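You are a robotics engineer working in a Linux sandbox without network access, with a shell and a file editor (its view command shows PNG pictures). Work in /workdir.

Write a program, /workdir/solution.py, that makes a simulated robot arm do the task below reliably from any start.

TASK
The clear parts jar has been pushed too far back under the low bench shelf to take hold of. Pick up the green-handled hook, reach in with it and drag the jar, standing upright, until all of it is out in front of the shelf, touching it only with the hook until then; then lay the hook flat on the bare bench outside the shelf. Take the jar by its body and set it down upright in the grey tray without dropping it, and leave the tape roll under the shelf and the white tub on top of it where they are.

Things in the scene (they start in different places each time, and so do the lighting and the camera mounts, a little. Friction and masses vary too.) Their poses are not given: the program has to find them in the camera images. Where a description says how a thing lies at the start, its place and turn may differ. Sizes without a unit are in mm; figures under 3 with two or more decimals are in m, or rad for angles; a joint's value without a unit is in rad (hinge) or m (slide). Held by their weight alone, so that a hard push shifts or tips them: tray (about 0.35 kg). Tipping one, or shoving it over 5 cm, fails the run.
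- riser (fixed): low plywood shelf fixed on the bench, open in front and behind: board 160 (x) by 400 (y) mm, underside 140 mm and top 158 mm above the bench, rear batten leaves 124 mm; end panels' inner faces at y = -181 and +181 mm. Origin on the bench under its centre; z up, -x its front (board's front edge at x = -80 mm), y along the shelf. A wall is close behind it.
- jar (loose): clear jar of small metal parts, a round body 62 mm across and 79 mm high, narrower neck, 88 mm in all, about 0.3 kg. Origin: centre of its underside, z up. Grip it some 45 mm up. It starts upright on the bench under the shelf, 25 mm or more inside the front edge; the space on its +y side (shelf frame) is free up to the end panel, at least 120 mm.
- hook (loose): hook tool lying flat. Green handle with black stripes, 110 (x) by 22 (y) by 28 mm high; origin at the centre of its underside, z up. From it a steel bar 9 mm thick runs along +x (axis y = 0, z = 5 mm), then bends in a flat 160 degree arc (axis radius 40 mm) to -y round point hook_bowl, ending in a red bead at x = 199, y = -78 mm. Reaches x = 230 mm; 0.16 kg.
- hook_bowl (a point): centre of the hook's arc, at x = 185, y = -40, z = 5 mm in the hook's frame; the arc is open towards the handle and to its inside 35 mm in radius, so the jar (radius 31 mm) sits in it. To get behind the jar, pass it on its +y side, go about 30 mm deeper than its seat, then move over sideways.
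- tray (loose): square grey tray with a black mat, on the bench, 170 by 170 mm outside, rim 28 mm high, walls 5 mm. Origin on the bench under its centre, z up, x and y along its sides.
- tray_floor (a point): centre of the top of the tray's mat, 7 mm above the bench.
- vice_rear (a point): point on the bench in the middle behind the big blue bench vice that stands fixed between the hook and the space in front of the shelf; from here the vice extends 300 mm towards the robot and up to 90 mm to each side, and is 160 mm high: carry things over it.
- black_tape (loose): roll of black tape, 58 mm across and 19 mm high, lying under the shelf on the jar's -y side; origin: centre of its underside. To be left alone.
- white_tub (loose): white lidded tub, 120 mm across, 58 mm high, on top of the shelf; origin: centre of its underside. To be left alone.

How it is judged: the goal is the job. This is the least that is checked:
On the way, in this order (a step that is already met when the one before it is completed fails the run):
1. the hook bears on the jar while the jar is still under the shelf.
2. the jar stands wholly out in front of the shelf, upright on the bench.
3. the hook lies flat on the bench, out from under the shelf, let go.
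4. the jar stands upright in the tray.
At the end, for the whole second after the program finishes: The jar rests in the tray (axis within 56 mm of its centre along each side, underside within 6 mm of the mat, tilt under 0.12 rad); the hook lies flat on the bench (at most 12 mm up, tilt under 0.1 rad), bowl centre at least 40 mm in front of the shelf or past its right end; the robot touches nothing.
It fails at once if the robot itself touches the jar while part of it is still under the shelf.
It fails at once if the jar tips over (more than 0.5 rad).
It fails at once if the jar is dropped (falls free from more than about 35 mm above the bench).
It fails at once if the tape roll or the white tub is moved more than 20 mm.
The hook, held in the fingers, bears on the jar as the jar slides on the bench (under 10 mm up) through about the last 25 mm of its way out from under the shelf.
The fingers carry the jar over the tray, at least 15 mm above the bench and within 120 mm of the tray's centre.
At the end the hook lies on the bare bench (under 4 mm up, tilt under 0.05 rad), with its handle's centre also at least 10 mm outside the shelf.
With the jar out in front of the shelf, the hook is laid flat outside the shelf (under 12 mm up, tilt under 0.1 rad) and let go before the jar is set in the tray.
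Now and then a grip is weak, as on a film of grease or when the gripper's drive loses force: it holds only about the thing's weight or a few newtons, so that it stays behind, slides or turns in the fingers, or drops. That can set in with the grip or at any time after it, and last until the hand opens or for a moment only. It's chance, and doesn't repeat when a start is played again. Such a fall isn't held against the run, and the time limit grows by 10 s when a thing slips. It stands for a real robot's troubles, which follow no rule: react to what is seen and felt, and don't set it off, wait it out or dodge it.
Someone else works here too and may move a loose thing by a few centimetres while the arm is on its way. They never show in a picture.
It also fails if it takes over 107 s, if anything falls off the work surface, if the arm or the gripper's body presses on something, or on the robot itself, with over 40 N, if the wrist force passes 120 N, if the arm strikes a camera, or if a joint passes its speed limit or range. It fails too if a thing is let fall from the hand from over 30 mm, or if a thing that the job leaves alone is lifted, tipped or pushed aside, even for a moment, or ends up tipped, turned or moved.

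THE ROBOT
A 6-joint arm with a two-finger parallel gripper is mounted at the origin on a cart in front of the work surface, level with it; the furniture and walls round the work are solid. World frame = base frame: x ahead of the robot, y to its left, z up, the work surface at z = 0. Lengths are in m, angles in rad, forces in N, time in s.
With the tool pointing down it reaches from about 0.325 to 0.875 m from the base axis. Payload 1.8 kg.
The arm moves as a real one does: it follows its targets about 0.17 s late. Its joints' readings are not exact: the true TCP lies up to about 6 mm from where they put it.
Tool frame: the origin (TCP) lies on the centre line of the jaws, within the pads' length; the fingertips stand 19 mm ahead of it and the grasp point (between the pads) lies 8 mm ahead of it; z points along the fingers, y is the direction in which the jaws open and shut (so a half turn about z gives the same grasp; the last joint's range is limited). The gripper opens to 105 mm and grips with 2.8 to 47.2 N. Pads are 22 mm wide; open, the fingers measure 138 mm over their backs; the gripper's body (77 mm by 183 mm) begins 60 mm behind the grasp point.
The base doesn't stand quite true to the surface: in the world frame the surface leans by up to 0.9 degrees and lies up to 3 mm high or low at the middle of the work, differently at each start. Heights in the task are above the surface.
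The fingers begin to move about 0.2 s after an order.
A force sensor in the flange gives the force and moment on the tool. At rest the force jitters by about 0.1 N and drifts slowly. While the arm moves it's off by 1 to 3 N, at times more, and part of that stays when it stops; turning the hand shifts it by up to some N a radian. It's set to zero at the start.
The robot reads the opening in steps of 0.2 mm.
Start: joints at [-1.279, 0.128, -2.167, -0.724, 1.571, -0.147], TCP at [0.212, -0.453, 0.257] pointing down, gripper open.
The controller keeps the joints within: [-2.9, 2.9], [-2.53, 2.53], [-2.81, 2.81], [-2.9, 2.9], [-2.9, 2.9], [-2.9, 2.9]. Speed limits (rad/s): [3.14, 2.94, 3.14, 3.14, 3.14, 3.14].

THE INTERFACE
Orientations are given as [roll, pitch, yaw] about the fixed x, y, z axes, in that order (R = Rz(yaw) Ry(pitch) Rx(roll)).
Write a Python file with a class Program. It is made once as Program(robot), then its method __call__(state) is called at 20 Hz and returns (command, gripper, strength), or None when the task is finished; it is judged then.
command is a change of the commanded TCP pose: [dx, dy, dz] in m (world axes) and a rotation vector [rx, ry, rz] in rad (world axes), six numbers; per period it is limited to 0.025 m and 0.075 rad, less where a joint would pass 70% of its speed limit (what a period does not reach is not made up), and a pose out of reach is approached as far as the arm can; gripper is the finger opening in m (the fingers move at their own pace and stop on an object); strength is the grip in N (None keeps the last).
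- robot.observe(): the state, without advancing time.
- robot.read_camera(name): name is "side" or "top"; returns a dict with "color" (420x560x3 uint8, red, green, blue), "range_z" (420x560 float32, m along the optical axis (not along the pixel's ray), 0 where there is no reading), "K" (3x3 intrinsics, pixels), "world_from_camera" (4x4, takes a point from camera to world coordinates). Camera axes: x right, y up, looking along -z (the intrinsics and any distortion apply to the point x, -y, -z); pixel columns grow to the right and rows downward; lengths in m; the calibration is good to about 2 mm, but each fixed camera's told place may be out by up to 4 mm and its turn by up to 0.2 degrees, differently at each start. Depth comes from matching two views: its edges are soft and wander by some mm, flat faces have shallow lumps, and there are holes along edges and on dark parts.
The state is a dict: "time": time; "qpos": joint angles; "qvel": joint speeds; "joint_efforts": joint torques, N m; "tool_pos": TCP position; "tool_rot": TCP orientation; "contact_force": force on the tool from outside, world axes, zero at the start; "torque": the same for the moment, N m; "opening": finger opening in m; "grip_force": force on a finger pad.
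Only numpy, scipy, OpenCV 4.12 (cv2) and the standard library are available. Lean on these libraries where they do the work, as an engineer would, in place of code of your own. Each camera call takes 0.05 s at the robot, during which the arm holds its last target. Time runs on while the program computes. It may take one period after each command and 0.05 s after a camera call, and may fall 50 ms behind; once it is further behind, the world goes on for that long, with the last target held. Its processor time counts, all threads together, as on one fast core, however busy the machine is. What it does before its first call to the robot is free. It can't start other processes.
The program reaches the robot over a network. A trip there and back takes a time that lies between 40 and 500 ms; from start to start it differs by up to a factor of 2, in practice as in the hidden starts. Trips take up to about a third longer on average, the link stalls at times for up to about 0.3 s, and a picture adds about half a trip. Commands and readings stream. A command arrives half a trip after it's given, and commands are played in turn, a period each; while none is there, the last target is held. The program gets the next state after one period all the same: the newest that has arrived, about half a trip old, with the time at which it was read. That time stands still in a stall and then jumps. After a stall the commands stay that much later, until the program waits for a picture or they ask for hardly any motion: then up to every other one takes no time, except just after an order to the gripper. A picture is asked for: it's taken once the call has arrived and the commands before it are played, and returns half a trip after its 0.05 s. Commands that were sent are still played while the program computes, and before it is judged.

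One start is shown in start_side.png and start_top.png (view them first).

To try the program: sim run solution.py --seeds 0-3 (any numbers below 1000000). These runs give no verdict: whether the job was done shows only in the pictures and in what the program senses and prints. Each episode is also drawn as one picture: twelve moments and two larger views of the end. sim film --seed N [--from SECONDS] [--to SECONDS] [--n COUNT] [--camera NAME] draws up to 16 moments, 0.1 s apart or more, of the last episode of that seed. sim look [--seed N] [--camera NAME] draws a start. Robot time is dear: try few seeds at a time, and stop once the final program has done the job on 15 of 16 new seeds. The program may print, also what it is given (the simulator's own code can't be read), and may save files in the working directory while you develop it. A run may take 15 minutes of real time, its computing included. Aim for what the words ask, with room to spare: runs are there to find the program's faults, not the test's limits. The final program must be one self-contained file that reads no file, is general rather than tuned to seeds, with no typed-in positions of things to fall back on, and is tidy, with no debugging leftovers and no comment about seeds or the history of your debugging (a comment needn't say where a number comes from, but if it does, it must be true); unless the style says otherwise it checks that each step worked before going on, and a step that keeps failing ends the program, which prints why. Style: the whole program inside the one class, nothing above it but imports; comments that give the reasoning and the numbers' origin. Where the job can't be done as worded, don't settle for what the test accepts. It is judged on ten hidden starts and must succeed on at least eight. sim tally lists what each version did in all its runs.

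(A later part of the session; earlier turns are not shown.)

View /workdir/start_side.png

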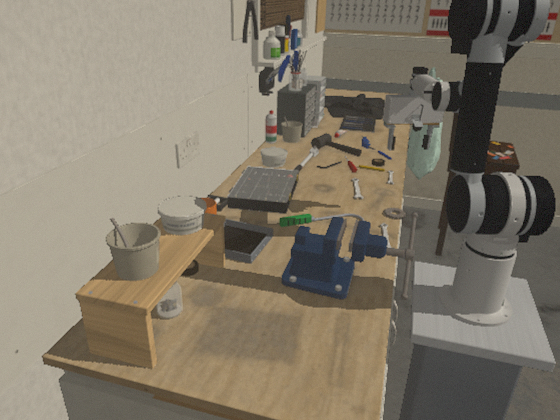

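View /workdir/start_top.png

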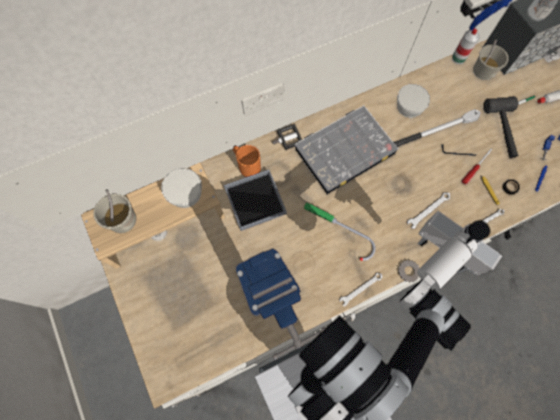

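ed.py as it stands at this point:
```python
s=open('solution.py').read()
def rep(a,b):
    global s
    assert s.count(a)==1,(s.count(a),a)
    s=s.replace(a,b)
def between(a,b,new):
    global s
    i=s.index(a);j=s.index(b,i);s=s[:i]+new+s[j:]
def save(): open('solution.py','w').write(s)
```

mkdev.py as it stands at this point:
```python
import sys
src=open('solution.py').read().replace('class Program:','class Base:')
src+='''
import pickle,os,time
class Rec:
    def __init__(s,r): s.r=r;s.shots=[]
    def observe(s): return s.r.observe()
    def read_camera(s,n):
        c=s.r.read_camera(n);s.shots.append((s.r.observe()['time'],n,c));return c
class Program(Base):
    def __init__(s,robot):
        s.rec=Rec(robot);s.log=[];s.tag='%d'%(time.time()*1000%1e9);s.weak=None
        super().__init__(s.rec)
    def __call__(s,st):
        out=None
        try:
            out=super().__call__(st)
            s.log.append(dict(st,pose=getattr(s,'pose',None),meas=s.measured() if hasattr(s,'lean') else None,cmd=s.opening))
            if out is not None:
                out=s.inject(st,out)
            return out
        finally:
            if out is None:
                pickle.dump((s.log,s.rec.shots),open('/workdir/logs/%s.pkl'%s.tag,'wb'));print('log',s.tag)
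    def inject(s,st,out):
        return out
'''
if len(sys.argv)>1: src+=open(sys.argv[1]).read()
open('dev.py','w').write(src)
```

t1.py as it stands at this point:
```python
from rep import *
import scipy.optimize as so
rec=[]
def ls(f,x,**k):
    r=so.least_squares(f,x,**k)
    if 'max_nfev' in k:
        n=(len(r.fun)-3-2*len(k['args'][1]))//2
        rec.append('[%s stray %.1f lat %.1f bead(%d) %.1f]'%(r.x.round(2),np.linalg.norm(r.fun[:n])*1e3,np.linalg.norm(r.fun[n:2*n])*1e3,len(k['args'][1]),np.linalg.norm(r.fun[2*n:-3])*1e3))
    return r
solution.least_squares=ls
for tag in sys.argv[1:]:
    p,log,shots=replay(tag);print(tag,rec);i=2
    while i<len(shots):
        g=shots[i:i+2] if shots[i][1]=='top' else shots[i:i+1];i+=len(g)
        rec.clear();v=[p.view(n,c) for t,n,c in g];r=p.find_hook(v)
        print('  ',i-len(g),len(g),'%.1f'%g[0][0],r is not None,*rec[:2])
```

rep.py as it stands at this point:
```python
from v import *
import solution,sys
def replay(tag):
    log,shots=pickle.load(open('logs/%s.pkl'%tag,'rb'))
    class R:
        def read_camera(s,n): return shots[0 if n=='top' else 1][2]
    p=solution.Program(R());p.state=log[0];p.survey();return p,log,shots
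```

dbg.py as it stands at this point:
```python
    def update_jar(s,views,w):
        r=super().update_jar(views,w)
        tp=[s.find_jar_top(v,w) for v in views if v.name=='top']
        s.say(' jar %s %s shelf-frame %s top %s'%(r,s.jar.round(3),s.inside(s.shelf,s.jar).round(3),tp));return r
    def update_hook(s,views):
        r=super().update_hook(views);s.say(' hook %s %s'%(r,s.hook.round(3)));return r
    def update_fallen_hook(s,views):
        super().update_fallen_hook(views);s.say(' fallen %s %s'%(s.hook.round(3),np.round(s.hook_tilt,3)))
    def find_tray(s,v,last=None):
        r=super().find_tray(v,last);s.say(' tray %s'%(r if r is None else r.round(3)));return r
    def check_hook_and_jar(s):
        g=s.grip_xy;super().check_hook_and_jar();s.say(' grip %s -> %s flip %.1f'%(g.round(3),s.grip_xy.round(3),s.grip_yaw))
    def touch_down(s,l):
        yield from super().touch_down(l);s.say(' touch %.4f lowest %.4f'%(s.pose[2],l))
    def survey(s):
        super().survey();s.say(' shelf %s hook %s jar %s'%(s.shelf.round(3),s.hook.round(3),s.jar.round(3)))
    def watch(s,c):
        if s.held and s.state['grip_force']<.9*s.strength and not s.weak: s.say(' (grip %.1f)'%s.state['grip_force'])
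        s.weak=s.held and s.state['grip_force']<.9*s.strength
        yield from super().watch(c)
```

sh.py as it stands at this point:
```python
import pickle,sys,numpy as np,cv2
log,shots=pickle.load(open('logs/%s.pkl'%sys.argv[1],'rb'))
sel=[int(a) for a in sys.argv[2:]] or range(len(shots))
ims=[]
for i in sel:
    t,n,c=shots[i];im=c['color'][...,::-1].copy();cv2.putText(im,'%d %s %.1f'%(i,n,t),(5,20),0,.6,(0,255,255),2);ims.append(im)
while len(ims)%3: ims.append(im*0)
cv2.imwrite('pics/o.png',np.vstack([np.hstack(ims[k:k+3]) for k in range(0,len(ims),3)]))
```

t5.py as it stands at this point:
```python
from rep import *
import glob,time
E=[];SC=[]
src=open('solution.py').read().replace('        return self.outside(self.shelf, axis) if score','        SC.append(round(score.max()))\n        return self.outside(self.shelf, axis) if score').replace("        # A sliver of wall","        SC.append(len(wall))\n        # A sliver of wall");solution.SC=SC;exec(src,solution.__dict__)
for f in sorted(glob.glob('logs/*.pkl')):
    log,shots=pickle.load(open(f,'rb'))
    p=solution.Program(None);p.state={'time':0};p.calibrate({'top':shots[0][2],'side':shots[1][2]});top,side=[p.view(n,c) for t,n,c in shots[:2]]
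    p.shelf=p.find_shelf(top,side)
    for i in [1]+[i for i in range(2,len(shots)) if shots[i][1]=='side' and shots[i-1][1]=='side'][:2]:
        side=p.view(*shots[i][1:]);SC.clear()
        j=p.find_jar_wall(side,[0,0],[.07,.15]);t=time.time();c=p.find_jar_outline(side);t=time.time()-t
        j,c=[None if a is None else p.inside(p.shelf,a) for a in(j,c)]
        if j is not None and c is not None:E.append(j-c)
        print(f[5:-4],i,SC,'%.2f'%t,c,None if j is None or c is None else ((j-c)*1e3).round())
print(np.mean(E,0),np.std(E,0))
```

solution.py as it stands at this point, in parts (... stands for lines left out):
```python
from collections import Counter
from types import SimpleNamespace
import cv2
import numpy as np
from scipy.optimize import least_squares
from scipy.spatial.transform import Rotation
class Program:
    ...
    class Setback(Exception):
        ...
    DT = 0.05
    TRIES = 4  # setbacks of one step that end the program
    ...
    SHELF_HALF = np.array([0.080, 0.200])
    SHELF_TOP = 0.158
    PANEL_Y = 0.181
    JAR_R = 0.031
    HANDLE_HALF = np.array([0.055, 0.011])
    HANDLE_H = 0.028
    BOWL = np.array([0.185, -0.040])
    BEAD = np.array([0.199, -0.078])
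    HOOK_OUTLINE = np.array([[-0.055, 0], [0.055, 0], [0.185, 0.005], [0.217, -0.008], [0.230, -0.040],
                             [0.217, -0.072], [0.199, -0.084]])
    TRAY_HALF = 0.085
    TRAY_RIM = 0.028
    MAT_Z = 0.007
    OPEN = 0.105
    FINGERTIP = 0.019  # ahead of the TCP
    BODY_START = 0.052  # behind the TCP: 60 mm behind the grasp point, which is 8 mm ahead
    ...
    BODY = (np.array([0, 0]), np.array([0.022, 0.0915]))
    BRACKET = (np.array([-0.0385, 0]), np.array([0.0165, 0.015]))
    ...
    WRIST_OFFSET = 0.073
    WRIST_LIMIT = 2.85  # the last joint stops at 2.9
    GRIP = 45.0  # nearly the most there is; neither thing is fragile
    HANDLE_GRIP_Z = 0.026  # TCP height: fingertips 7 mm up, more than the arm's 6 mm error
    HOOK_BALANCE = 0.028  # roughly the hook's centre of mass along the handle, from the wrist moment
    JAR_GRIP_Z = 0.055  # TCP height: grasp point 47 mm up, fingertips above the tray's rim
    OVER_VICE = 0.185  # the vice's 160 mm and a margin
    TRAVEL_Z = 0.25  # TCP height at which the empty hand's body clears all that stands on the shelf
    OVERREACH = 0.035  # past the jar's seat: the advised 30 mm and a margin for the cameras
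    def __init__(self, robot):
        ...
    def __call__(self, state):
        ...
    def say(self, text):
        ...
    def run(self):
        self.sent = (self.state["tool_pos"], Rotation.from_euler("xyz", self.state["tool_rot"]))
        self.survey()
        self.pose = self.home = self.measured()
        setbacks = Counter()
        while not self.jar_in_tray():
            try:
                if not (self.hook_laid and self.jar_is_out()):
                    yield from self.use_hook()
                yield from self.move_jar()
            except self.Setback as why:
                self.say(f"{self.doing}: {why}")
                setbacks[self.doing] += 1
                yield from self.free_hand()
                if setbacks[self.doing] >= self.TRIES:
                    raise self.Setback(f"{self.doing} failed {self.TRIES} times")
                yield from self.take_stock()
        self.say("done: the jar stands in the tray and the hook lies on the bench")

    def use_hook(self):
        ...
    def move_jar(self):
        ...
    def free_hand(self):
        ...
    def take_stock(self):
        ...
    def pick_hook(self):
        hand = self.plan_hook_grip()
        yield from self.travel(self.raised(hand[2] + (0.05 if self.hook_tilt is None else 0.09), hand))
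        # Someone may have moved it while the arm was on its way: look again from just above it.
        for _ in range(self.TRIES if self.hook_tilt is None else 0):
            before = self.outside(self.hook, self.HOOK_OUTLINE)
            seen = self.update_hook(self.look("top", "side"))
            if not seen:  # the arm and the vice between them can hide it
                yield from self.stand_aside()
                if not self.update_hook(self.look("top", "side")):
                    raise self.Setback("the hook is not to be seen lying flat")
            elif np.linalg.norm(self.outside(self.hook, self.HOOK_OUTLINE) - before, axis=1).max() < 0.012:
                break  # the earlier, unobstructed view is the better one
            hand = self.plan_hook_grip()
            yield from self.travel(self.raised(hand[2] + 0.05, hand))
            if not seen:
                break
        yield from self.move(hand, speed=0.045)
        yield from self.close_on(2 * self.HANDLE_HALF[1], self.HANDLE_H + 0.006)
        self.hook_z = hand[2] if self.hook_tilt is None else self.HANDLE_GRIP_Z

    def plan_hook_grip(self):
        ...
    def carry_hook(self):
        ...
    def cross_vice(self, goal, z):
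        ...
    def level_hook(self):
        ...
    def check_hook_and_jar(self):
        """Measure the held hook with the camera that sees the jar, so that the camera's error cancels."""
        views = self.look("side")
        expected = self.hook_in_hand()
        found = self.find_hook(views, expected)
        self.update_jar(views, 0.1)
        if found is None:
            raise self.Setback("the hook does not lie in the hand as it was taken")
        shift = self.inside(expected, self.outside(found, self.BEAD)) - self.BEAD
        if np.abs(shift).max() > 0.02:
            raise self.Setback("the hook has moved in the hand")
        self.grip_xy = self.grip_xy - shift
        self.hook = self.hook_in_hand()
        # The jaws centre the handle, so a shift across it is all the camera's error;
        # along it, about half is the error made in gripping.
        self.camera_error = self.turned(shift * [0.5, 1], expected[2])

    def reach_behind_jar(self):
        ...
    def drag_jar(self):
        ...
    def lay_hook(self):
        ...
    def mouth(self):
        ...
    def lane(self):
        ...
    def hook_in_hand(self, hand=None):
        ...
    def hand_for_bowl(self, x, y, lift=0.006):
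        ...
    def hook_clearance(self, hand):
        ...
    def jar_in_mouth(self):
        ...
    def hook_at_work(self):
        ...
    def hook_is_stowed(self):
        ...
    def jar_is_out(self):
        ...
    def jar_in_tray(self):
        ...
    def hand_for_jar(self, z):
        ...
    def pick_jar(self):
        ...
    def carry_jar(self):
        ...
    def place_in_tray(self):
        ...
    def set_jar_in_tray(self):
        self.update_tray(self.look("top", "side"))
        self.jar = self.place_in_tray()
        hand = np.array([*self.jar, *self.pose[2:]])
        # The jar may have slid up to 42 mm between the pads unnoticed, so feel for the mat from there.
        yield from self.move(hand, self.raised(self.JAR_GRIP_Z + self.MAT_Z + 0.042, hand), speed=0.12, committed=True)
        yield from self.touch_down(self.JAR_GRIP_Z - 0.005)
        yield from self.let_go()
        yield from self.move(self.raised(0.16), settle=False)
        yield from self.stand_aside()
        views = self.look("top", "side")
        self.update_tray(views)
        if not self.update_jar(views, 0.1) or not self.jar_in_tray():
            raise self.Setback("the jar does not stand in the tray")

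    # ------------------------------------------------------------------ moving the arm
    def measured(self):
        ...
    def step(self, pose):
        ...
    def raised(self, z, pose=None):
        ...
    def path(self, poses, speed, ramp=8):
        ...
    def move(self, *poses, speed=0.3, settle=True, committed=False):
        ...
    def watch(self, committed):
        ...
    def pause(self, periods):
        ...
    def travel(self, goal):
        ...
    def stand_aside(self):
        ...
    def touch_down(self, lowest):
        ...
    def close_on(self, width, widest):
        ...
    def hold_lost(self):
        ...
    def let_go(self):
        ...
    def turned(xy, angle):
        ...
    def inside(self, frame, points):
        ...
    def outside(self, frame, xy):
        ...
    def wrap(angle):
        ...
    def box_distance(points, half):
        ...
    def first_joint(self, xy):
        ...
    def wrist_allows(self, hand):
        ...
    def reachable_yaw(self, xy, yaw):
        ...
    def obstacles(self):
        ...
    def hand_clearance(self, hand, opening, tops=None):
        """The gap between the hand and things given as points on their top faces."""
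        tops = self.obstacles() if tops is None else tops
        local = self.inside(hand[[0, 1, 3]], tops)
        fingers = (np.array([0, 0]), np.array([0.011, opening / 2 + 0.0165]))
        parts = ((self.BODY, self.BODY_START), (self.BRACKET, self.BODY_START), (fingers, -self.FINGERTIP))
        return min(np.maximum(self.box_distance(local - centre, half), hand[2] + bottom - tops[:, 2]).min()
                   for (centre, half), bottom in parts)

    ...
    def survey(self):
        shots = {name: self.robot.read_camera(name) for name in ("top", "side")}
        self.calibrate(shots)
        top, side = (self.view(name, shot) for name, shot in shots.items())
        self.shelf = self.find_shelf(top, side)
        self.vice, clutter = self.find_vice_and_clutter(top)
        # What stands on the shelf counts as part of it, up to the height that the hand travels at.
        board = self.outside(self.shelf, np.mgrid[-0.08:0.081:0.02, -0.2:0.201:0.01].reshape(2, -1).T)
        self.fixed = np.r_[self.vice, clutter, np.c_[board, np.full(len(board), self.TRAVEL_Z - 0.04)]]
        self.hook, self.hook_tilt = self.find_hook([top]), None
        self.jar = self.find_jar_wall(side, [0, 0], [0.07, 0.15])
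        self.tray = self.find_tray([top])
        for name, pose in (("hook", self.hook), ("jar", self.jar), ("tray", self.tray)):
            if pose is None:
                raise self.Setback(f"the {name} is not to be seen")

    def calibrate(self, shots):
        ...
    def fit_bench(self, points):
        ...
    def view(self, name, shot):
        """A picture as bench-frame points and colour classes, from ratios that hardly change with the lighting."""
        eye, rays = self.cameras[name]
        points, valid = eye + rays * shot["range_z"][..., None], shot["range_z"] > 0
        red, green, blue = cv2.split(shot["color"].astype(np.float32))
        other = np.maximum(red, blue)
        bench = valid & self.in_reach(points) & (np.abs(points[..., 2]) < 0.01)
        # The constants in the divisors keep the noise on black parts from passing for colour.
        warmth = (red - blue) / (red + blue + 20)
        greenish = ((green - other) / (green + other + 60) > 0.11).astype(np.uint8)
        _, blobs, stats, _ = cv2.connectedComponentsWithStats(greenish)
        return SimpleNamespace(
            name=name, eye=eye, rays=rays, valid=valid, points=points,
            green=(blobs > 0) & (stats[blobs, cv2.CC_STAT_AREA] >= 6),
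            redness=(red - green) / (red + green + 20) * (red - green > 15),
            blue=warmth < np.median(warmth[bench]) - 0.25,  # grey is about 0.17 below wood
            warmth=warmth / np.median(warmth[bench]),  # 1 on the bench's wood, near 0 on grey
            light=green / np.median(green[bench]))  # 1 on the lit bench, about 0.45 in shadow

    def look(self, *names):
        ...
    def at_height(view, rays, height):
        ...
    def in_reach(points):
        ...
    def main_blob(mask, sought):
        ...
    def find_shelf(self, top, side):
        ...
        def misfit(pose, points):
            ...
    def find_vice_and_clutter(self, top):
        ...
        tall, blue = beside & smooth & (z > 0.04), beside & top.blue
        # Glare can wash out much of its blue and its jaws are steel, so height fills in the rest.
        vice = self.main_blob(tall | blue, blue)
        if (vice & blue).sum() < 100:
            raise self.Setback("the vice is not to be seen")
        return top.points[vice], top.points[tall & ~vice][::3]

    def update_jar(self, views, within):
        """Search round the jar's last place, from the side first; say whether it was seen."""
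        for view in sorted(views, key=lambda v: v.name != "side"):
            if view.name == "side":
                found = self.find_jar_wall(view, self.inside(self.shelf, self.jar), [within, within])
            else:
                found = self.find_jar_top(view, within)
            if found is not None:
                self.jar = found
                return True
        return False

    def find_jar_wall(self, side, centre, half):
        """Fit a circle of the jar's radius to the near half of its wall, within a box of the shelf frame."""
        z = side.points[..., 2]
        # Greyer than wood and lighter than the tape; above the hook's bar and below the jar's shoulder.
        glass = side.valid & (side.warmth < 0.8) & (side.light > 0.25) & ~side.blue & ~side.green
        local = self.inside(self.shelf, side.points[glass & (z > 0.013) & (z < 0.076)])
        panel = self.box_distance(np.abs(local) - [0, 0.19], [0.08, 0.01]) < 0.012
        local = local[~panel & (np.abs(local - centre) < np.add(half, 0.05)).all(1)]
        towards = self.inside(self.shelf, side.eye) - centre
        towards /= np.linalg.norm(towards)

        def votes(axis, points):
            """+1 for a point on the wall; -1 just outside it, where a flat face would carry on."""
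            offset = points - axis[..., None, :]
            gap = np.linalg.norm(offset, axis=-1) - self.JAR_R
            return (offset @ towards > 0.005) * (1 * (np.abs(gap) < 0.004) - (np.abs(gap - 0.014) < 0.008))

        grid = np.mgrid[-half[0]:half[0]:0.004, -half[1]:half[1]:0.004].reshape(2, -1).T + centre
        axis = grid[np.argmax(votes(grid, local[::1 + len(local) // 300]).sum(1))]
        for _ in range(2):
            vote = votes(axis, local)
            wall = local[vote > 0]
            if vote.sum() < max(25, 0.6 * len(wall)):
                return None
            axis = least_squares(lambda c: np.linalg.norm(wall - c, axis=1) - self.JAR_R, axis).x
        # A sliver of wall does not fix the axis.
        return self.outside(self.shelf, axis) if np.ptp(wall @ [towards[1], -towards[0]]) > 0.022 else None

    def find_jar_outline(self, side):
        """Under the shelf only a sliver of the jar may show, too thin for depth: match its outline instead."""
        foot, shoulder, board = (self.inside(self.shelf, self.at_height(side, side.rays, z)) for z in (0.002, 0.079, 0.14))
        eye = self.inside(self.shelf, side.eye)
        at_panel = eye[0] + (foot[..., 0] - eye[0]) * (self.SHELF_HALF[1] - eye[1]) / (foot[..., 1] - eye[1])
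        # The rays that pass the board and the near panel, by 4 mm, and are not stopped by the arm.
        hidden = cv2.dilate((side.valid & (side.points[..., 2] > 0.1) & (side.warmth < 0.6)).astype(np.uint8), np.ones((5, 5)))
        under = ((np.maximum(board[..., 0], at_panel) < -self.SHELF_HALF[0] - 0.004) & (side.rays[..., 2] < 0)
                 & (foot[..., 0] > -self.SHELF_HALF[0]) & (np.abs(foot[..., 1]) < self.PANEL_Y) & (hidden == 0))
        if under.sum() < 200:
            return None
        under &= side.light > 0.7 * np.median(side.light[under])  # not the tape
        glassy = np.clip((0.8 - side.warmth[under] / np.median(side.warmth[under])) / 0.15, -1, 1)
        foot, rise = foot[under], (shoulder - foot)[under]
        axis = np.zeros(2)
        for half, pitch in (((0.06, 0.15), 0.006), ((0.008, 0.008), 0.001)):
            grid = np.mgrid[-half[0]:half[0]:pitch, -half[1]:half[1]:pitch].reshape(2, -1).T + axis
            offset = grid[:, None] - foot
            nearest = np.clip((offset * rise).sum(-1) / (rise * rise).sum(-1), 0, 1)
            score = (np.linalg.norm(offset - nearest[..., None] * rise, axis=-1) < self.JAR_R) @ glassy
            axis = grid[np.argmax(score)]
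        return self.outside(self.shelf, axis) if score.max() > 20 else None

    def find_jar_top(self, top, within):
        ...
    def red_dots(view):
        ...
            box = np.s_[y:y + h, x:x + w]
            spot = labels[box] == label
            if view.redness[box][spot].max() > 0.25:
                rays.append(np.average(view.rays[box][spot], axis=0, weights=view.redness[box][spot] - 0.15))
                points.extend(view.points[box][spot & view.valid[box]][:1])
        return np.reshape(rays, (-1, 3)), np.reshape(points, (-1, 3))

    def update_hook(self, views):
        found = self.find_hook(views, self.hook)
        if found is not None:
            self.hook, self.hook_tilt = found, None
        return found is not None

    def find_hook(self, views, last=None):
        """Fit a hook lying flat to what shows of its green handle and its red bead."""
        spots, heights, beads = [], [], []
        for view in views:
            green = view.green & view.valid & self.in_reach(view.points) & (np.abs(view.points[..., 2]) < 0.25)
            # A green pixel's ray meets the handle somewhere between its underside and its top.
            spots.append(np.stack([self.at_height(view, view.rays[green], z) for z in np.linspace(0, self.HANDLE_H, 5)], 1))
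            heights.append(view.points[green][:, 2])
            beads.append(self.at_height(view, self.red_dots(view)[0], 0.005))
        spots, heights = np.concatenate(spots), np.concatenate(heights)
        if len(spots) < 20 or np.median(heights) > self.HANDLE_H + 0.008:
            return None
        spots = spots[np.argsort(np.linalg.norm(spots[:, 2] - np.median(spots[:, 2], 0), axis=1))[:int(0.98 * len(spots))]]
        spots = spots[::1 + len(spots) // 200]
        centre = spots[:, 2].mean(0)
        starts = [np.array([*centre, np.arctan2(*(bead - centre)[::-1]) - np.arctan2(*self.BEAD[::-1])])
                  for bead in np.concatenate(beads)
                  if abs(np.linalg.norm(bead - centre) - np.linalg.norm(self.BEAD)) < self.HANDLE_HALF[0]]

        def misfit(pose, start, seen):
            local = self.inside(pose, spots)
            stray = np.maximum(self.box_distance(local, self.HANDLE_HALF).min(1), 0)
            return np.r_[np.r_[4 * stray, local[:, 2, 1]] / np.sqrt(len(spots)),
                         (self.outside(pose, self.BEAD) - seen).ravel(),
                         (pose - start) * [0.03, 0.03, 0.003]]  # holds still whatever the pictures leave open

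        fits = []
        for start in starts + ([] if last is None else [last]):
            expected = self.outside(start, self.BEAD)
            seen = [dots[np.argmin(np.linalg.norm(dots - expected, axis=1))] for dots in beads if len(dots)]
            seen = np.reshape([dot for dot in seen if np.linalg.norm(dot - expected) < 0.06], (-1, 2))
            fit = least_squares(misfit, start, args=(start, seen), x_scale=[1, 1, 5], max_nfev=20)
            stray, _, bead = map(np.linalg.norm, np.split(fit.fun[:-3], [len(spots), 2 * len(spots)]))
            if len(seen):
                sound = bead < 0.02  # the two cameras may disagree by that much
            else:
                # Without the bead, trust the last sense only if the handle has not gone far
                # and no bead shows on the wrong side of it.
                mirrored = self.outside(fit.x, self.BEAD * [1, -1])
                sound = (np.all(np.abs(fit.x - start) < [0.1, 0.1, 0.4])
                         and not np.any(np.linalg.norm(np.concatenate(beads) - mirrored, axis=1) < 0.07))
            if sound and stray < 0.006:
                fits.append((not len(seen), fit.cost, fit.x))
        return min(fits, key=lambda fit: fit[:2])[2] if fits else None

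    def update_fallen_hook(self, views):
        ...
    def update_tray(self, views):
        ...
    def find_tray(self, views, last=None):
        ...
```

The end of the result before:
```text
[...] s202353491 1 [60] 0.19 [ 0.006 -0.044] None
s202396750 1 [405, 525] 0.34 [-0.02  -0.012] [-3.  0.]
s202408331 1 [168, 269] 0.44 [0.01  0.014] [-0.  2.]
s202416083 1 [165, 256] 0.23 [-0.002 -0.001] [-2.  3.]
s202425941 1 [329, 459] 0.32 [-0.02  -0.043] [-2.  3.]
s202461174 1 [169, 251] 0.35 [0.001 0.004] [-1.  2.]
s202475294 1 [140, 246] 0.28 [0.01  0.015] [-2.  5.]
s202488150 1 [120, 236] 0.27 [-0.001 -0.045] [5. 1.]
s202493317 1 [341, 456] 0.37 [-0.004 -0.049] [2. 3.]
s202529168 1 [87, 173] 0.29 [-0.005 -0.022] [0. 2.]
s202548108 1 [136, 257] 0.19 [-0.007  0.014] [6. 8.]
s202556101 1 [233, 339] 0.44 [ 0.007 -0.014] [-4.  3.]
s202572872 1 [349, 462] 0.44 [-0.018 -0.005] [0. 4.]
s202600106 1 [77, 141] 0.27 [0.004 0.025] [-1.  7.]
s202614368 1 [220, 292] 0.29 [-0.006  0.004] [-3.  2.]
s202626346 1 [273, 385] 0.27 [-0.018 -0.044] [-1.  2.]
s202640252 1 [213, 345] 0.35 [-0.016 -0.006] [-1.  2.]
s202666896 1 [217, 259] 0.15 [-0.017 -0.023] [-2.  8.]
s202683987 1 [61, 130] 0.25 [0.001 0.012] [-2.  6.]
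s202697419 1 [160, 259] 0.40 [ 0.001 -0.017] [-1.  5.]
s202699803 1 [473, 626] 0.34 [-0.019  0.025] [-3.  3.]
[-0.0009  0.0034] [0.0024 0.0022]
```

```bash
cd /workdir; python3 - <<'E'
from ed import *
between('''    def update_jar''','''    def find_jar_wall''','''    def update_jar(self, views, within):
        """Search round the jar's last place by the most exact means that works; say whether it was seen."""
        side, top = views[-1], views[0]
        found = self.find_jar_wall(side, self.inside(self.shelf, self.jar), [within, within])
        if found is None and top is not side:
            found = self.find_jar_top(top, within)
        if found is None:
            found = self.find_jar_outline(side)
        if found is None or np.linalg.norm(found - self.jar) > 1.5 * within:
            return False
        self.jar = found
        return True

''')
rep("name=name, eye=eye","eye=eye")
rep("if score.max() > 20 else","if score.max() > 30 else")
rep('''        self.jar = self.find_jar_wall(side, [0, 0], [0.07, 0.15])
''','''        self.jar = self.find_jar_wall(side, [0, 0], [0.07, 0.15])
        if self.jar is None:
            self.jar = self.find_jar_outline(side)
''')
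rep('''        self.survey()
''','''        for tries_left in reversed(range(self.TRIES)):  # the depth's flaws differ from picture to picture
            try:
                self.survey()
                break
            except self.Setback:
                if not tries_left:
                    raise
''')
rep('''        fingers = (np.array([0, 0])''','''        fingers = (np.array([0, 0])''')
save()
d=open('dbg.py').read().replace("tp=[s.find_jar_top(v,w) for v in views if v.name=='top']","tp=''").replace(" top %s'"," %s'");open('dbg.py','w').write(d)
E
python3 mkdev.py dbg.py; sim run dev.py --seeds 14-18,111,120,128 | grep -vE " tray \[|drawn"
```

```text
seed 14: ran (68.67 s, 0.88 s of it while the program computed)
  peaks (forces smoothed over 0.04 s; joint_speed as a share of its limit): {'wrist_N': 23.61, 'joint_speed': 0.52}
  printed:
    [  0.0 s]  shelf [0.706 0.253 0.062] hook [ 0.543 -0.219 -2.56 ] jar [0.703 0.252]
    [  3.5 s]  hook True [ 0.55  -0.224 -2.376]
    [  4.9 s]  hook True [ 0.549 -0.224 -2.382]
    [ 17.2 s]  touch 0.0300 lowest 0.0140
    [ 17.4 s]  jar True [0.704 0.255] shelf-frame [-0.003  0.001] 
    [ 17.4 s] carrying the hook: the hook has moved in the hand
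    [ 19.2 s]  touch 0.0300 lowest 0.0160
    [ 21.6 s]  jar True [0.703 0.254] shelf-frame [-0.004  0.001] 
    [ 21.6 s]  hook True [ 0.366  0.371 -0.032]
    [ 23.5 s]  hook True [ 0.366  0.371 -0.033]
    [ 30.8 s]  touch 0.0291 lowest 0.0140
    [ 30.9 s]  jar True [0.704 0.255] shelf-frame [-0.002  0.002] 
    [ 30.9 s]  grip [0.023 0.   ] -> [0.02  0.003] flip 0.0
    [ 33.6 s]  jar True [0.705 0.254] shelf-frame [-0.001  0.001] 
    [ 40.7 s]  jar True [0.543 0.243] shelf-frame [-0.164 -0.   ] 
    [ 45.6 s]  touch 0.0293 lowest 0.0191
    [ 48.8 s]  hook True [0.334 0.372 0.068]
    [ 48.8 s]  jar True [0.542 0.242] shelf-frame [-0.165 -0.001] 
    [ 62.8 s]  touch 0.0642 lowest 0.0500
    [ 67.2 s]  jar True [ 0.625 -0.069] shelf-frame [-0.101 -0.317] 
    [ 67.2 s] done: the jar stands in the tray and the hook lies on the bench
    log 220583865
seed 15: ran (60.02 s, 0.67 s of it while the program computed)
  peaks (forces smoothed over 0.04 s; joint_speed as a share of its limit): {'wrist_N': 20.93, 'joint_speed': 0.33}
  printed:
    [  0.0 s]  shelf [ 0.75   0.241 -0.073] hook [ 0.401 -0.247 -1.287] jar [0.741 0.202]
    [  3.7 s]  hook False [ 0.401 -0.247 -1.287]
    [  6.3 s]  hook True [ 0.402 -0.251 -1.295]
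    [ 20.5 s]  touch 0.0286 lowest 0.0140
    [ 20.8 s]  jar True [0.741 0.203] shelf-frame [-0.006 -0.039] 
    [ 20.8 s]  grip [0.025 0.   ] -> [0.027 0.001] flip 0.0
    [ 23.3 s]  jar True [0.741 0.203] shelf-frame [-0.006 -0.039] 
    [ 30.6 s]  jar True [0.583 0.215] shelf-frame [-0.164 -0.038] 
    [ 35.8 s]  touch 0.0287 lowest 0.0186
    [ 39.3 s]  hook True [ 0.398  0.371 -0.076]
    [ 39.3 s]  jar True [0.582 0.214] shelf-frame [-0.165 -0.039] 
    [ 53.9 s]  touch 0.0642 lowest 0.0500
    [ 58.5 s]  jar True [ 0.61  -0.176] shelf-frame [-0.109 -0.427] 
    [ 58.5 s] done: the jar stands in the tray and the hook lies on the bench
    log 220583757
seed 16: ran (57.1 s, 0.73 s of it while the program computed)
  peaks (forces smoothed over 0.04 s; joint_speed as a share of its limit): {'wrist_N': 21.8, 'joint_speed': 0.4}; upsets: ['hook was moved 20 mm at 1.6 s']
  printed:
    [  0.0 s]  shelf [ 0.657  0.152 -0.059] hook [ 0.451 -0.32  -1.57 ] jar [0.663 0.176]
    [  3.2 s]  hook True [ 0.473 -0.325 -1.568]
    [  4.5 s]  hook True [ 0.473 -0.325 -1.569]
    [ 16.0 s]  touch 0.0321 lowest 0.0140
    [ 16.3 s]  jar True [0.663 0.176] shelf-frame [0.005 0.024] 
    [ 16.3 s]  grip [0.015 0.   ] -> [0.019 0.01 ] flip 0.0
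    [ 19.0 s]  jar True [0.662 0.175] shelf-frame [0.004 0.023] 
    [ 26.1 s]  jar True [0.496 0.202] shelf-frame [-0.164  0.04 ] 
    [ 31.0 s]  touch 0.0322 lowest 0.0221
    [ 34.4 s]  hook True [ 0.305  0.357 -0.057]
    [ 34.4 s]  jar True [0.495 0.201] shelf-frame [-0.164  0.039] 
    [ 51.4 s]  touch 0.0623 lowest 0.0500
    [ 55.6 s]  jar True [ 0.615 -0.198] shelf-frame [-0.021 -0.353] 
    [ 55.6 s] done: the jar stands in the tray and the hook lies on the bench
    log 220583759
seed 17: ran (55.05 s, 0.85 s of it while the program computed)
  peaks (forces smoothed over 0.04 s; joint_speed as a share of its limit): {'wrist_N': 21.16, 'joint_speed': 0.32}
  printed:
    [  0.0 s]  shelf [ 0.736  0.238 -0.028] hook [ 0.393 -0.304 -1.126] jar [0.721 0.219]
    [  3.5 s]  hook True [ 0.395 -0.31  -1.13 ]
    [ 15.2 s]  touch 0.0301 lowest 0.0140
    [ 15.5 s]  jar True [0.72  0.218] shelf-frame [-0.016 -0.02 ] 
    [ 15.5 s]  grip [0.027 0.   ] -> [0.024 0.008] flip 0.0
    [ 18.0 s]  jar True [0.72  0.219] shelf-frame [-0.015 -0.019] 
    [ 25.1 s]  jar True [0.572 0.222] shelf-frame [-0.164 -0.021] 
    [ 30.3 s]  touch 0.0303 lowest 0.0201
    [ 33.9 s]  hook True [ 0.377  0.371 -0.019]
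    [ 33.9 s]  jar True [0.572 0.222] shelf-frame [-0.164 -0.021] 
    [ 48.8 s]  touch 0.0636 lowest 0.0500
    [ 53.5 s]  jar True [ 0.634 -0.118] shelf-frame [-0.093 -0.358] 
    [ 53.5 s] done: the jar stands in the tray and the hook lies on the bench
    log 220583757
seed 18: ran (56.14 s, 0.85 s of it while the program computed)
  peaks (forces smoothed over 0.04 s; joint_speed as a share of its limit): {'wrist_N': 22.01, 'joint_speed': 0.46}; upsets: ['hook was moved 35 mm at 1.6 s']
  printed:
    [  0.0 s]  shelf [ 0.75   0.197 -0.07 ] hook [ 0.352 -0.365 -0.27 ] jar [0.757 0.192]
    [  3.2 s]  hook True [ 0.382 -0.35  -0.286]
    [  4.6 s]  hook True [ 0.382 -0.35  -0.282]
    [ 17.0 s]  touch 0.0280 lowest 0.0140
    [ 17.2 s]  jar True [0.757 0.192] shelf-frame [ 0.007 -0.005] 
    [ 17.2 s]  grip [0.013 0.   ] -> [ 0.011 -0.001] flip 0.0
    [ 20.0 s]  jar True [0.758 0.192] shelf-frame [ 0.008 -0.004] 
    [ 27.2 s]  jar True [0.584 0.208] shelf-frame [-0.166 -0.001] 
    [ 32.2 s]  touch 0.0281 lowest 0.0180
    [ 35.6 s]  hook True [ 0.399  0.362 -0.069]
    [ 35.6 s]  jar True [0.583 0.207] shelf-frame [-0.167 -0.002] 
    [ 50.1 s]  touch 0.0649 lowest 0.0500
    [ 54.6 s]  jar True [ 0.668 -0.167] shelf-frame [-0.057 -0.369] 
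    [ 54.6 s] done: the jar stands in the tray and the hook lies on the bench
    log 220649762
seed 111: ran (62.86 s, 1.37 s of it while the program computed)
  peaks (forces smoothed over 0.04 s; joint_speed as a share of its limit): {'wrist_N': 29.56, 'joint_speed': 0.61}
  printed:
    [  0.0 s]  shelf [0.629 0.151 0.014] hook [ 0.497 -0.403  2.018] jar [0.635 0.107]
    [  5.3 s]  hook True [ 0.497 -0.403  2.02 ]
    [ 19.0 s]  touch 0.0317 lowest 0.0140
    [ 19.3 s]  jar True [0.632 0.108] shelf-frame [ 0.003 -0.043] 
    [ 19.3 s]  grip [0.013 0.   ] -> [0.001 0.012] flip 0.0
    [ 22.6 s]  jar True [0.633 0.105] shelf-frame [ 0.004 -0.046] 
    [ 30.5 s]  jar True [0.466 0.203] shelf-frame [-0.162  0.054] 
    [ 35.6 s]  touch 0.0312 lowest 0.0217
    [ 39.2 s]  hook True [ 0.267  0.347 -0.004]
    [ 39.2 s]  jar True [0.465 0.204] shelf-frame [-0.163  0.055] 
    [ 56.7 s]  touch 0.0633 lowest 0.0500
    [ 61.3 s]  jar True [ 0.647 -0.209] shelf-frame [ 0.014 -0.361] 
    [ 61.3 s] done: the jar stands in the tray and the hook lies on the bench
    log 220660659
seed 120: ran (63.28 s, 0.85 s of it while the program computed)
  peaks (forces smoothed over 0.04 s; joint_speed as a share of its limit): {'wrist_N': 20.25, 'joint_speed': 0.5}
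  printed:
    [  0.0 s]  shelf [0.654 0.179 0.038] hook [ 0.482 -0.511  2.503] jar [0.65  0.159]
    [  4.2 s]  hook False [ 0.482 -0.511  2.503]
    [  6.5 s]  hook True [ 0.48  -0.512  2.485]
    [ 22.1 s]  touch 0.0343 lowest 0.0140
    [ 22.3 s]  jar True [0.653 0.162] shelf-frame [-0.002 -0.017] 
    [ 22.3 s]  grip [-0.001  0.   ] -> [-0.007  0.012] flip 3.1
    [ 25.4 s]  jar True [0.651 0.162] shelf-frame [-0.004 -0.017] 
    [ 32.4 s]  jar True [0.488 0.204] shelf-frame [-0.165  0.031] 
    [ 37.5 s]  touch 0.0344 lowest 0.0243
    [ 42.7 s]  hook True [ 0.287  0.346 -0.003]
    [ 42.7 s]  jar True [0.487 0.203] shelf-frame [-0.166  0.03 ] 
    [ 57.7 s]  touch 0.0623 lowest 0.0500
    [ 61.7 s]  jar True [ 0.58  -0.193] shelf-frame [-0.088 -0.369] 
    [ 61.7 s] done: the jar stands in the tray and the hook lies on the bench
    log 220664560
seed 128: ran (57.33 s, 0.81 s of it while the program computed)
  peaks (forces smoothed over 0.04 s; joint_speed as a share of its limit): {'wrist_N': 26.65, 'joint_speed': 0.45}
  printed:
    [  0.0 s]  shelf [0.728 0.183 0.063] hook [ 0.347 -0.413  1.323] jar [0.711 0.167]
    [  4.4 s]  hook True [ 0.35  -0.416  1.33 ]
    [ 17.9 s]  touch 0.0293 lowest 0.0140
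    [ 18.2 s]  jar True [0.707 0.163] shelf-frame [-0.022 -0.019] 
    [ 18.2 s]  grip [0.027 0.   ] -> [0.019 0.004] flip 0.0
    [ 20.7 s]  jar True [0.709 0.165] shelf-frame [-0.02  -0.016] 
    [ 27.8 s]  jar True [0.565 0.206] shelf-frame [-0.162  0.033] 
    [ 33.0 s]  touch 0.0293 lowest 0.0193
    [ 36.7 s]  hook True [0.355 0.336 0.06 ]
    [ 36.7 s]  jar True [0.564 0.204] shelf-frame [-0.163  0.032] 
    [ 51.2 s]  touch 0.0644 lowest 0.0500
    [ 55.8 s]  jar True [ 0.6   -0.172] shelf-frame [-0.151 -0.346] 
    [ 55.8 s] done: the jar stands in the tray and the hook lies on the bench
    log 220676338
8 run
```

```bash
cd /workdir; for t in 220583865 220583757 220664560; do python3 t1.py $t | head -4; done; python3 - <<'E'
from rep import *
rows=[]
for tag in('220583865','220583757','220664560'):
    p,log,shots=replay(tag);row=[]
    for i,s in((2,np.s_[160:300,260:440]),(3,np.s_[150:290,240:420])):
        v=p.view(*shots[i][1:]);im=shots[i][2]['color'][...,::-1].copy()
        g=v.green&v.valid&p.in_reach(v.points)&(abs(v.points[...,2])<.25);im[g]=(255,0,255);row.append(im[s])
        print(tag,i,g.sum(),v.green.sum(),np.median(v.points[g][:,2]) if g.any() else '',p.at_height(v,p.red_dots(v)[0],.005)[-4:].round(3).tolist())
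    print(p.hook,p.outside(p.hook,p.BEAD))
    rows.append(np.hstack(row))
cv2.imwrite('pics/o.png',cv2.resize(np.vstack(rows),None,fx=3.5,fy=3.5,interpolation=0))
E
```

View /workdir/pics/o.png

```text
220583865 ['[[ 0.54 -0.22 -2.56] stray 0.0 lat 6.7 bead(1) 0.0]']
   2 2 3.2 False
   4 2 4.6 False
   6 1 17.4 True [[ 0.37  0.37 -0.05] stray 0.0 lat 11.7 bead(1) 0.1]
220583757 ['[[ 0.4  -0.25 -1.29] stray 0.0 lat 5.5 bead(1) 0.0]']
   2 2 3.3 False
   4 2 6.0 True [[ 0.4  -0.25 -1.3 ] stray 0.0 lat 5.4 bead(2) 4.2] [[ 0.4  -0.25 -1.3 ] stray 0.0 lat 5.4 bead(2) 4.2]
   6 1 20.8 True [[ 0.42  0.36 -0.07] stray 0.0 lat 11.2 bead(1) 0.3]
220664560 ['[[ 0.48 -0.51  2.5 ] stray 0.0 lat 6.2 bead(1) 0.0]']
   2 2 4.0 False
   4 2 6.3 True [[ 0.48 -0.51  2.48] stray 0.0 lat 6.2 bead(2) 3.3] [[ 0.48 -0.51  2.48] stray 0.0 lat 6.2 bead(2) 3.3]
   6 1 22.3 True [[ 0.33  0.29 -0.03] stray 1.1 lat 11.3 bead(1) 0.6]
220583865 2 19 40 0.026289344 [[0.9509999752044678, -1.187000036239624], [0.5630000233650208, -1.2330000400543213]]
220583865 3 227 339 0.01958996 [[-0.2849999964237213, -1.375], [-0.1509999930858612, -1.2999999523162842], [-0.1599999964237213, -1.1970000267028809], [-0.23399999737739563, -1.1859999895095825]]
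[ 0.5432 -0.2192 -2.56  ] [ 0.3341 -0.2633]
220583757 2 0 11  [[0.949999988079071, -1.190999984741211], [0.5630000233650208, -1.2369999885559082], [0.38199999928474426, -0.460999995470047]]
220583757 3 4 98 0.02633965 [[-0.30000001192092896, -1.3869999647140503], [-0.1889999955892563, -1.2269999980926514], [-0.24699999392032623, -1.2029999494552612], [0.3790000081062317, -0.4659999907016754]]
[ 0.4011 -0.2475 -1.2871] [ 0.382  -0.4604]
220664560 2 2 21 0.04173541 [[0.9470000267028809, -1.1970000267028809], [0.5619999766349792, -1.24399995803833]]
220664560 3 0 80  [[-0.2409999966621399, -1.1959999799728394], [0.9359999895095825, -0.3499999940395355], [0.8889999985694885, -0.257999986410141], [0.3720000088214874, -0.3269999921321869]]
[ 0.4816 -0.5108  2.5033] [ 0.3683 -0.3296]
```

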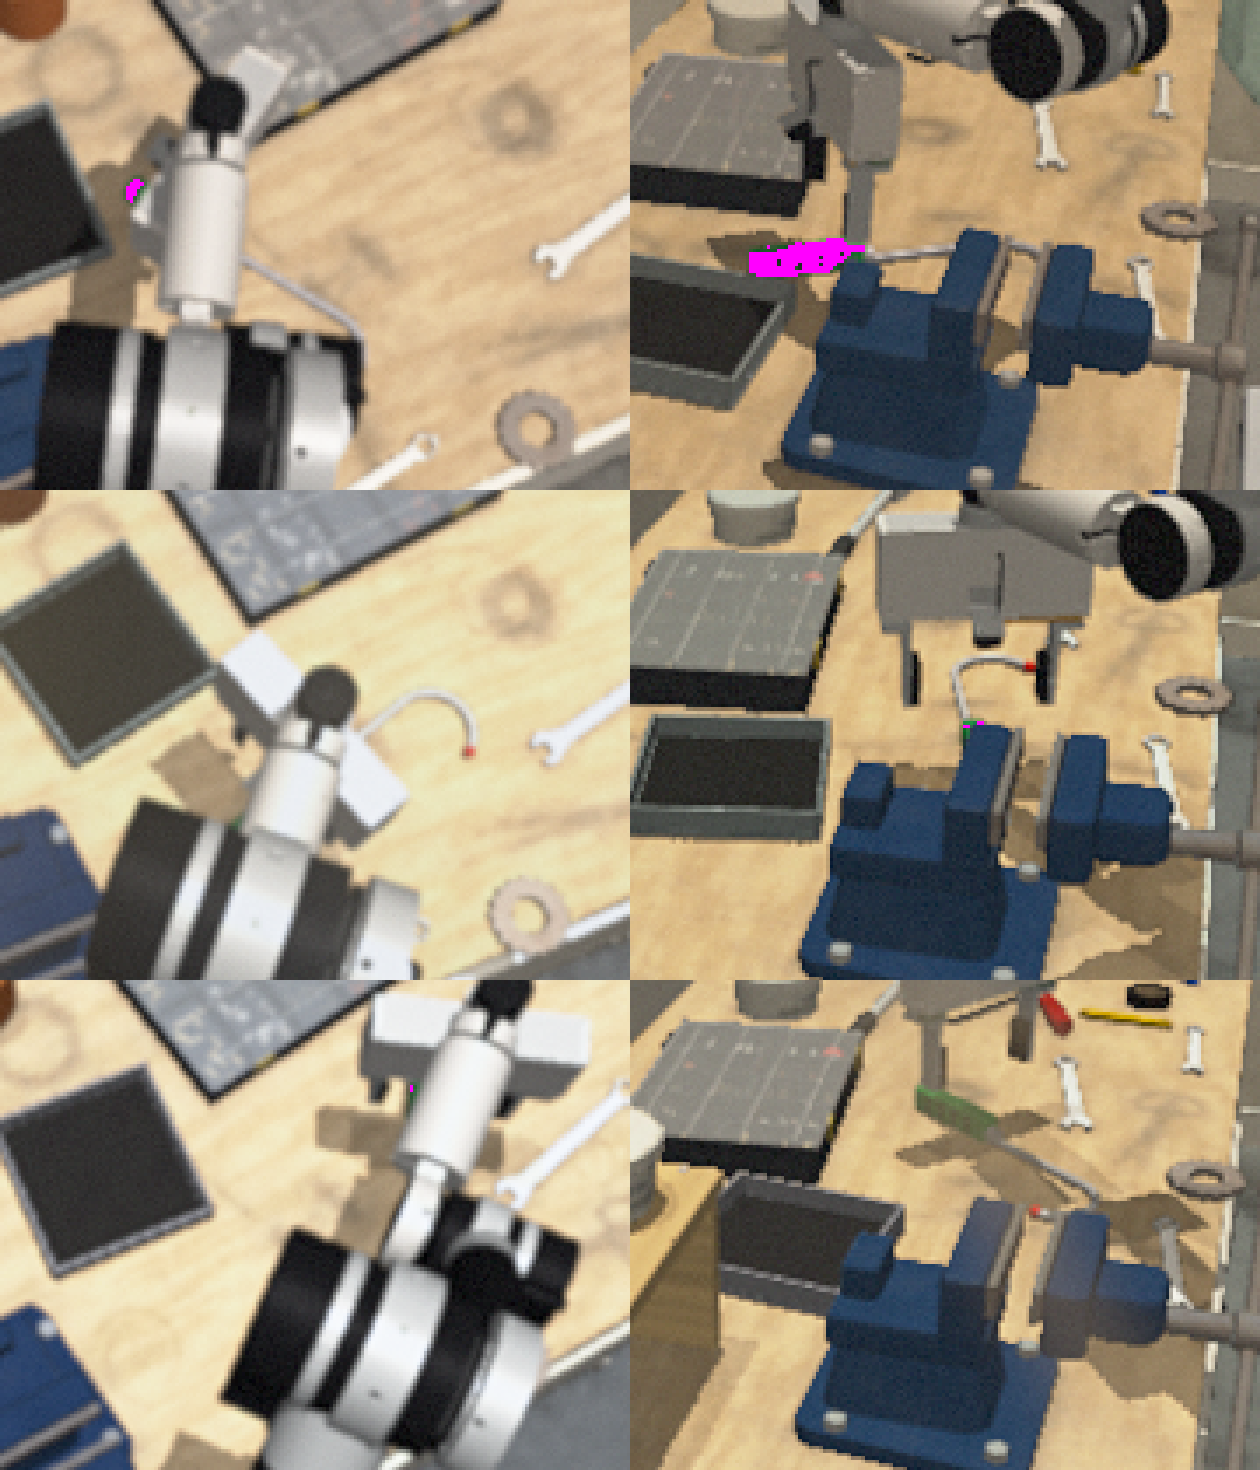

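```bash
cd /workdir; python3 - <<'E'
from ed import *
rep("(green + other + 60) > 0.11","(green + other + 60) > 0.06")
between('''        spots, heights, beads = [], [], []''','''        centre = spots[:, 2].mean(0)''','''        spots, heights, pull, beads = [], [], [], []
        for view in views:
            green = view.green & view.valid & self.in_reach(view.points) & (np.abs(view.points[..., 2]) < 0.25)
            rays = view.rays[green]
            # A green pixel's ray meets the handle somewhere between its underside and its top.
            spots.append(np.stack([self.at_height(view, rays, z) for z in np.linspace(0, self.HANDLE_H, 5)], 1))
            heights.append(view.points[green][:, 2])
            # Only from steeply above do the pixels also lie evenly about the handle's axis.
            pull.append((rays[:, 2] / np.linalg.norm(rays, axis=1)) ** 6)
            beads.append(self.at_height(view, self.red_dots(view)[0], 0.005))
        spots, heights, pull = map(np.concatenate, (spots, heights, pull))
        if len(spots) < 20 or np.median(heights) > self.HANDLE_H + 0.008:
            return None
        keep = np.flatnonzero(np.linalg.norm(spots[:, 2] - np.median(spots[:, 2], 0), axis=1) < 0.11)
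        if len(keep) < 20:
            return None
        spots, pull = (values[keep[::1 + len(keep) // 200]] for values in (spots, pull))
''')
rep("np.r_[4 * stray, local[:, 2, 1]]","np.r_[4 * stray, pull * local[:, 2, 1]]")
rep('''    def update_hook(self, views):''','''    def bead_shift(self, views, hook):
        """How far the nearest red dot lies from the bead of a hook at this pose, in the hook's frame."""
        dots = np.concatenate([self.at_height(view, self.red_dots(view)[0], 0.005) for view in views])
        return min(self.inside(hook, dots) - self.BEAD, key=np.linalg.norm, default=np.full(2, np.inf))

    def update_hook(self, views):''')
between('''        found = self.find_hook(views, expected)''','''        self.grip_xy = self.grip_xy - shift''','''        self.update_jar(views, 0.1)
        shift = self.bead_shift(views, expected)
        if np.abs(shift).max() > 0.02:  # the camera and the arm disagree by up to about 12 mm
            raise self.Setback("the hook has moved in the hand")
''')
between('''        # Someone may have moved it while''','''        yield from self.move(hand, speed=0.045)''','''        # Someone may have moved it while the arm was on its way: look again from just above it.
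        for _ in range(self.TRIES if self.hook_tilt is None else 0):
            before, views = self.hook, self.look("top", "side")
            seen = self.update_hook(views)
            if seen:
                shift = self.outside(self.hook, self.HOOK_OUTLINE) - self.outside(before, self.HOOK_OUTLINE)
            else:  # the arm and the vice between them can hide the handle
                shift = self.bead_shift(views, before)
            if np.linalg.norm(shift, axis=-1).max() < 0.012:
                break  # the earlier, unobstructed view is the better one
            if not seen:
                yield from self.stand_aside()
                if not self.update_hook(self.look("top", "side")):
                    raise self.Setback("the hook is not to be seen lying flat")
            hand = self.plan_hook_grip()
            yield from self.travel(self.raised(hand[2] + 0.05, hand))
            if not seen:
                break
''')
save()
E
cat > t6.py <<'E'
from rep import *
import glob,scipy.optimize as so
rec=[]
def ls(f,x,**k):
    r=so.least_squares(f,x,**k)
    if 'max_nfev' in k:
        n=(len(r.fun)-3-2*len(k['args'][1]))//2;rec.append((np.linalg.norm(r.fun[:n])*1e3).round(1))
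    return r
solution.least_squares=ls
for f in sorted(glob.glob('logs/*.pkl')):
    rec.clear();p,log,shots=replay(f[5:-4]);o='%s %s %s'%(f[5:-4],p.hook.round(3),min(rec))
    for n,sl in(('side',np.s_[1:2]),('hover',np.s_[2:4])):
        if shots[sl]:
            rec.clear();v=[p.view(n,c) for t,n,c in shots[sl]];r=p.find_hook(v,p.hook)
            o+=' | %s %s %s'%(n,None if r is None else ((r-p.hook)*1e3).round(),min(rec,default=None))
            if r is None:o+=' bead %s'%(p.bead_shift(v,p.hook)*1e3).round()
    print(o)
E
python3 t6.py
```

```text
218806588 [ 0.366 -0.386  0.899] 0.0 | side [  2. -14.   2.] 0.1 | hover [ -1.  -3. -19.] 0.0
218806657 [ 0.38  -0.358 -0.842] 0.0 | side [  0.  -2. -11.] 0.4 | hover [-1. -0.  4.] 0.0
219670937 [ 0.366 -0.386  0.899] 0.0 | side [  2. -14.   2.] 0.1 | hover [-0. -5. -7.] 0.6
219670967 [ 0.413 -0.373  1.582] 0.0 | side [-0. -0.  0.] 0.0 | hover [-13.  21.   1.] 0.7
219670983 [ 0.481 -0.385  2.568] 0.0 | side [-2. -2. -2.] 0.0 | hover [-2. -2. -2.] 0.0
219671111 [ 0.489 -0.493  2.156] 0.0 | side [ 4. -4.  6.] 0.0 | hover [ 1. -5. -8.] 0.5
219819190 [ 0.456 -0.539  1.905] 0.0 | side [14. -2. -9.] 0.1 | hover [14. -1. 29.] 0.0
219819284 [ 0.446 -0.237 -1.446] 0.0 | side [  3. -12. -13.] 0.0 | hover [10. 13. -5.] 0.4
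219819661 [ 0.461 -0.483  2.35 ] 0.0 | side [0. 1. 1.] 0.0 | hover [-19.  -4.   7.] 0.4
220071330 [ 0.542 -0.224 -1.602] 0.0 | side [-4. -4.  7.] 0.0 | hover [-18. -30.  -5.] 1.2
220071363 [ 0.543 -0.219 -2.559] 0.0 | side [ 1. -1. -2.] 0.0
220071509 [ 0.401 -0.248 -1.288] 0.0 | side None None bead [ 5. -4.]
220071514 [ 0.45  -0.493  2.408] 0.0 | side [ 5. -4. 10.] 0.5 | hover [ 5. -5. 12.] 1.2
220076742 [ 0.451 -0.32  -1.572] 0.0 | side [ 0. -1. 15.] 0.0
220077364 [ 0.393 -0.304 -1.126] 0.0 | side [  2. -13.   8.] 0.0
220082704 [ 0.352 -0.366 -0.268] 0.0 | side [  1.  -1. -12.] 0.0 | hover [ 32.  18. -30.] 0.0
220083073 [ 0.535 -0.413  1.905] 0.0 | side [ 3. -3. -4.] 0.0 | hover [ 4. -1.  9.] 0.0
220583757 [ 0.401 -0.248 -1.288] 0.0 | side None None bead [ 5. -4.] | hover None None bead [0. 0.]
220583759 [ 0.451 -0.32  -1.572] 0.0 | side [ 0. -1. 15.] 0.0 | hover [20. -5.  9.] 0.2
220583865 [ 0.543 -0.219 -2.559] 0.0 | side [ 1. -1. -2.] 0.0 | hover [ 3.  0. 22.] 0.1
220649762 [ 0.352 -0.366 -0.268] 0.0 | side [  1.  -1. -12.] 0.0 | hover [ 32.  18. -30.] 0.0
220660659 [ 0.497 -0.403  2.018] 0.0 | side [1. 0. 2.] 0.0 | hover [ 4.  0. 20.] 0.2
220664560 [ 0.481 -0.511  2.501] 0.0 | side [5. 3. 5.] 0.0 | hover [ 8.  5. 24.] 0.0
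220676338 [ 0.347 -0.413  1.322] 0.0 | side [ -2.   0. -31.] 0.7 | hover [ 3. -3.  9.] 0.1
s202202147 [ 0.434 -0.419  2.114] 0.0 | side [-3. -2.  4.] 0.0
s202205843 [ 0.441 -0.236 -1.562] 0.0 | side [2. 9. 7.] 0.0
s202208173 [ 0.406 -0.432  1.371] 0.0 | side [ -1.  -5. -17.] 0.0
s202212403 [ 0.483 -0.168 -1.51 ] 0.0 | side None None bead [ 9. -1.]
s202265429 [ 0.446 -0.298 -1.662] 0.0 | side [-0. -0.  3.] 0.0
s202273329 [ 0.481 -0.248 -2.151] 0.0 | side [ 4.  5. -4.] 0.9
s202276836 [ 0.367 -0.225 -1.151] 0.0 | side [  0. -16. -11.] 0.0
s202282389 [ 0.369 -0.392  1.423] 0.0 | side [  3.  -0. -12.] 0.0
s202331572 [ 0.486 -0.536  2.167] 0.0 | side [ 3. -0. -3.] 0.5
s202334834 [ 0.396 -0.269 -0.846] 0.0 | side [ 2. 10. -9.] 0.0
s202342053 [ 0.42  -0.258 -1.555] 0.0 | side [ 14. -11. -30.] 0.0
s202353491 [ 0.497 -0.403  2.018] 0.0 | side [1. 0. 2.] 0.0
s202396750 [ 0.461 -0.2   -1.196] 0.0 | side [ -1.  -8. -10.] 0.0
s202408331 [ 0.341 -0.249 -0.839] 0.0 | side [ 2. -3. 16.] 0.0
s202416083 [ 0.469 -0.314 -1.755] 0.0 | side [6. 2. 4.] 0.0
s202425941 [ 0.491 -0.216 -1.429] 0.0 | side [-2.  8.  5.] 0.0
s202461174 [ 0.471 -0.182 -1.38 ] 0.0 | side None None bead [7. 2.]
s202475294 [ 0.542 -0.308 -1.843] 0.0 | side [-3.  4. 20.] 0.4
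s202488150 [ 0.476 -0.262 -1.329] 0.0 | side [-1.  2. -9.] 0.0
s202493317 [ 0.422 -0.523  1.684] 0.0 | side [ 5. -8. -5.] 0.0
s202529168 [ 0.481 -0.511  2.501] 0.0 | side [5. 3. 5.] 0.0
s202548108 [ 0.475 -0.228 -1.955] 0.0 | side [ 6. 12. -5.] 1.2
s202556101 [ 0.411 -0.229 -1.577] 0.0 | side None None bead [8. 4.]
s202572872 [ 0.338 -0.4   -0.484] 0.0 | side [ -4. -15.  -3.] 1.0
s202600106 [ 0.45  -0.255 -1.953] 0.0 | side [ -9.   1. -12.] 0.1
s202614368 [ 0.395 -0.375  1.327] 0.0 | side [-0. -2. -3.] 0.0
s202626346 [ 0.387 -0.403  1.794] 0.0 | side [ 0. -0. -0.] 0.0
s202640252 [ 0.449 -0.466  1.515] 0.0 | side [-1. -7. -8.] 0.0
s202666896 [ 0.347 -0.413  1.322] 0.0 | side [ -2.   0. -31.] 0.7
s202683987 [ 0.399 -0.376  1.365] 0.0 | side [-3. -3.  5.] 0.0
s202697419 [ 0.481 -0.413  1.313] 0.0 | side [ -4.  -9. -31.] 0.0
s202699803 [ 0.408 -0.311 -1.274] 0.0 | side [-0.  1. -5.] 0.0
```

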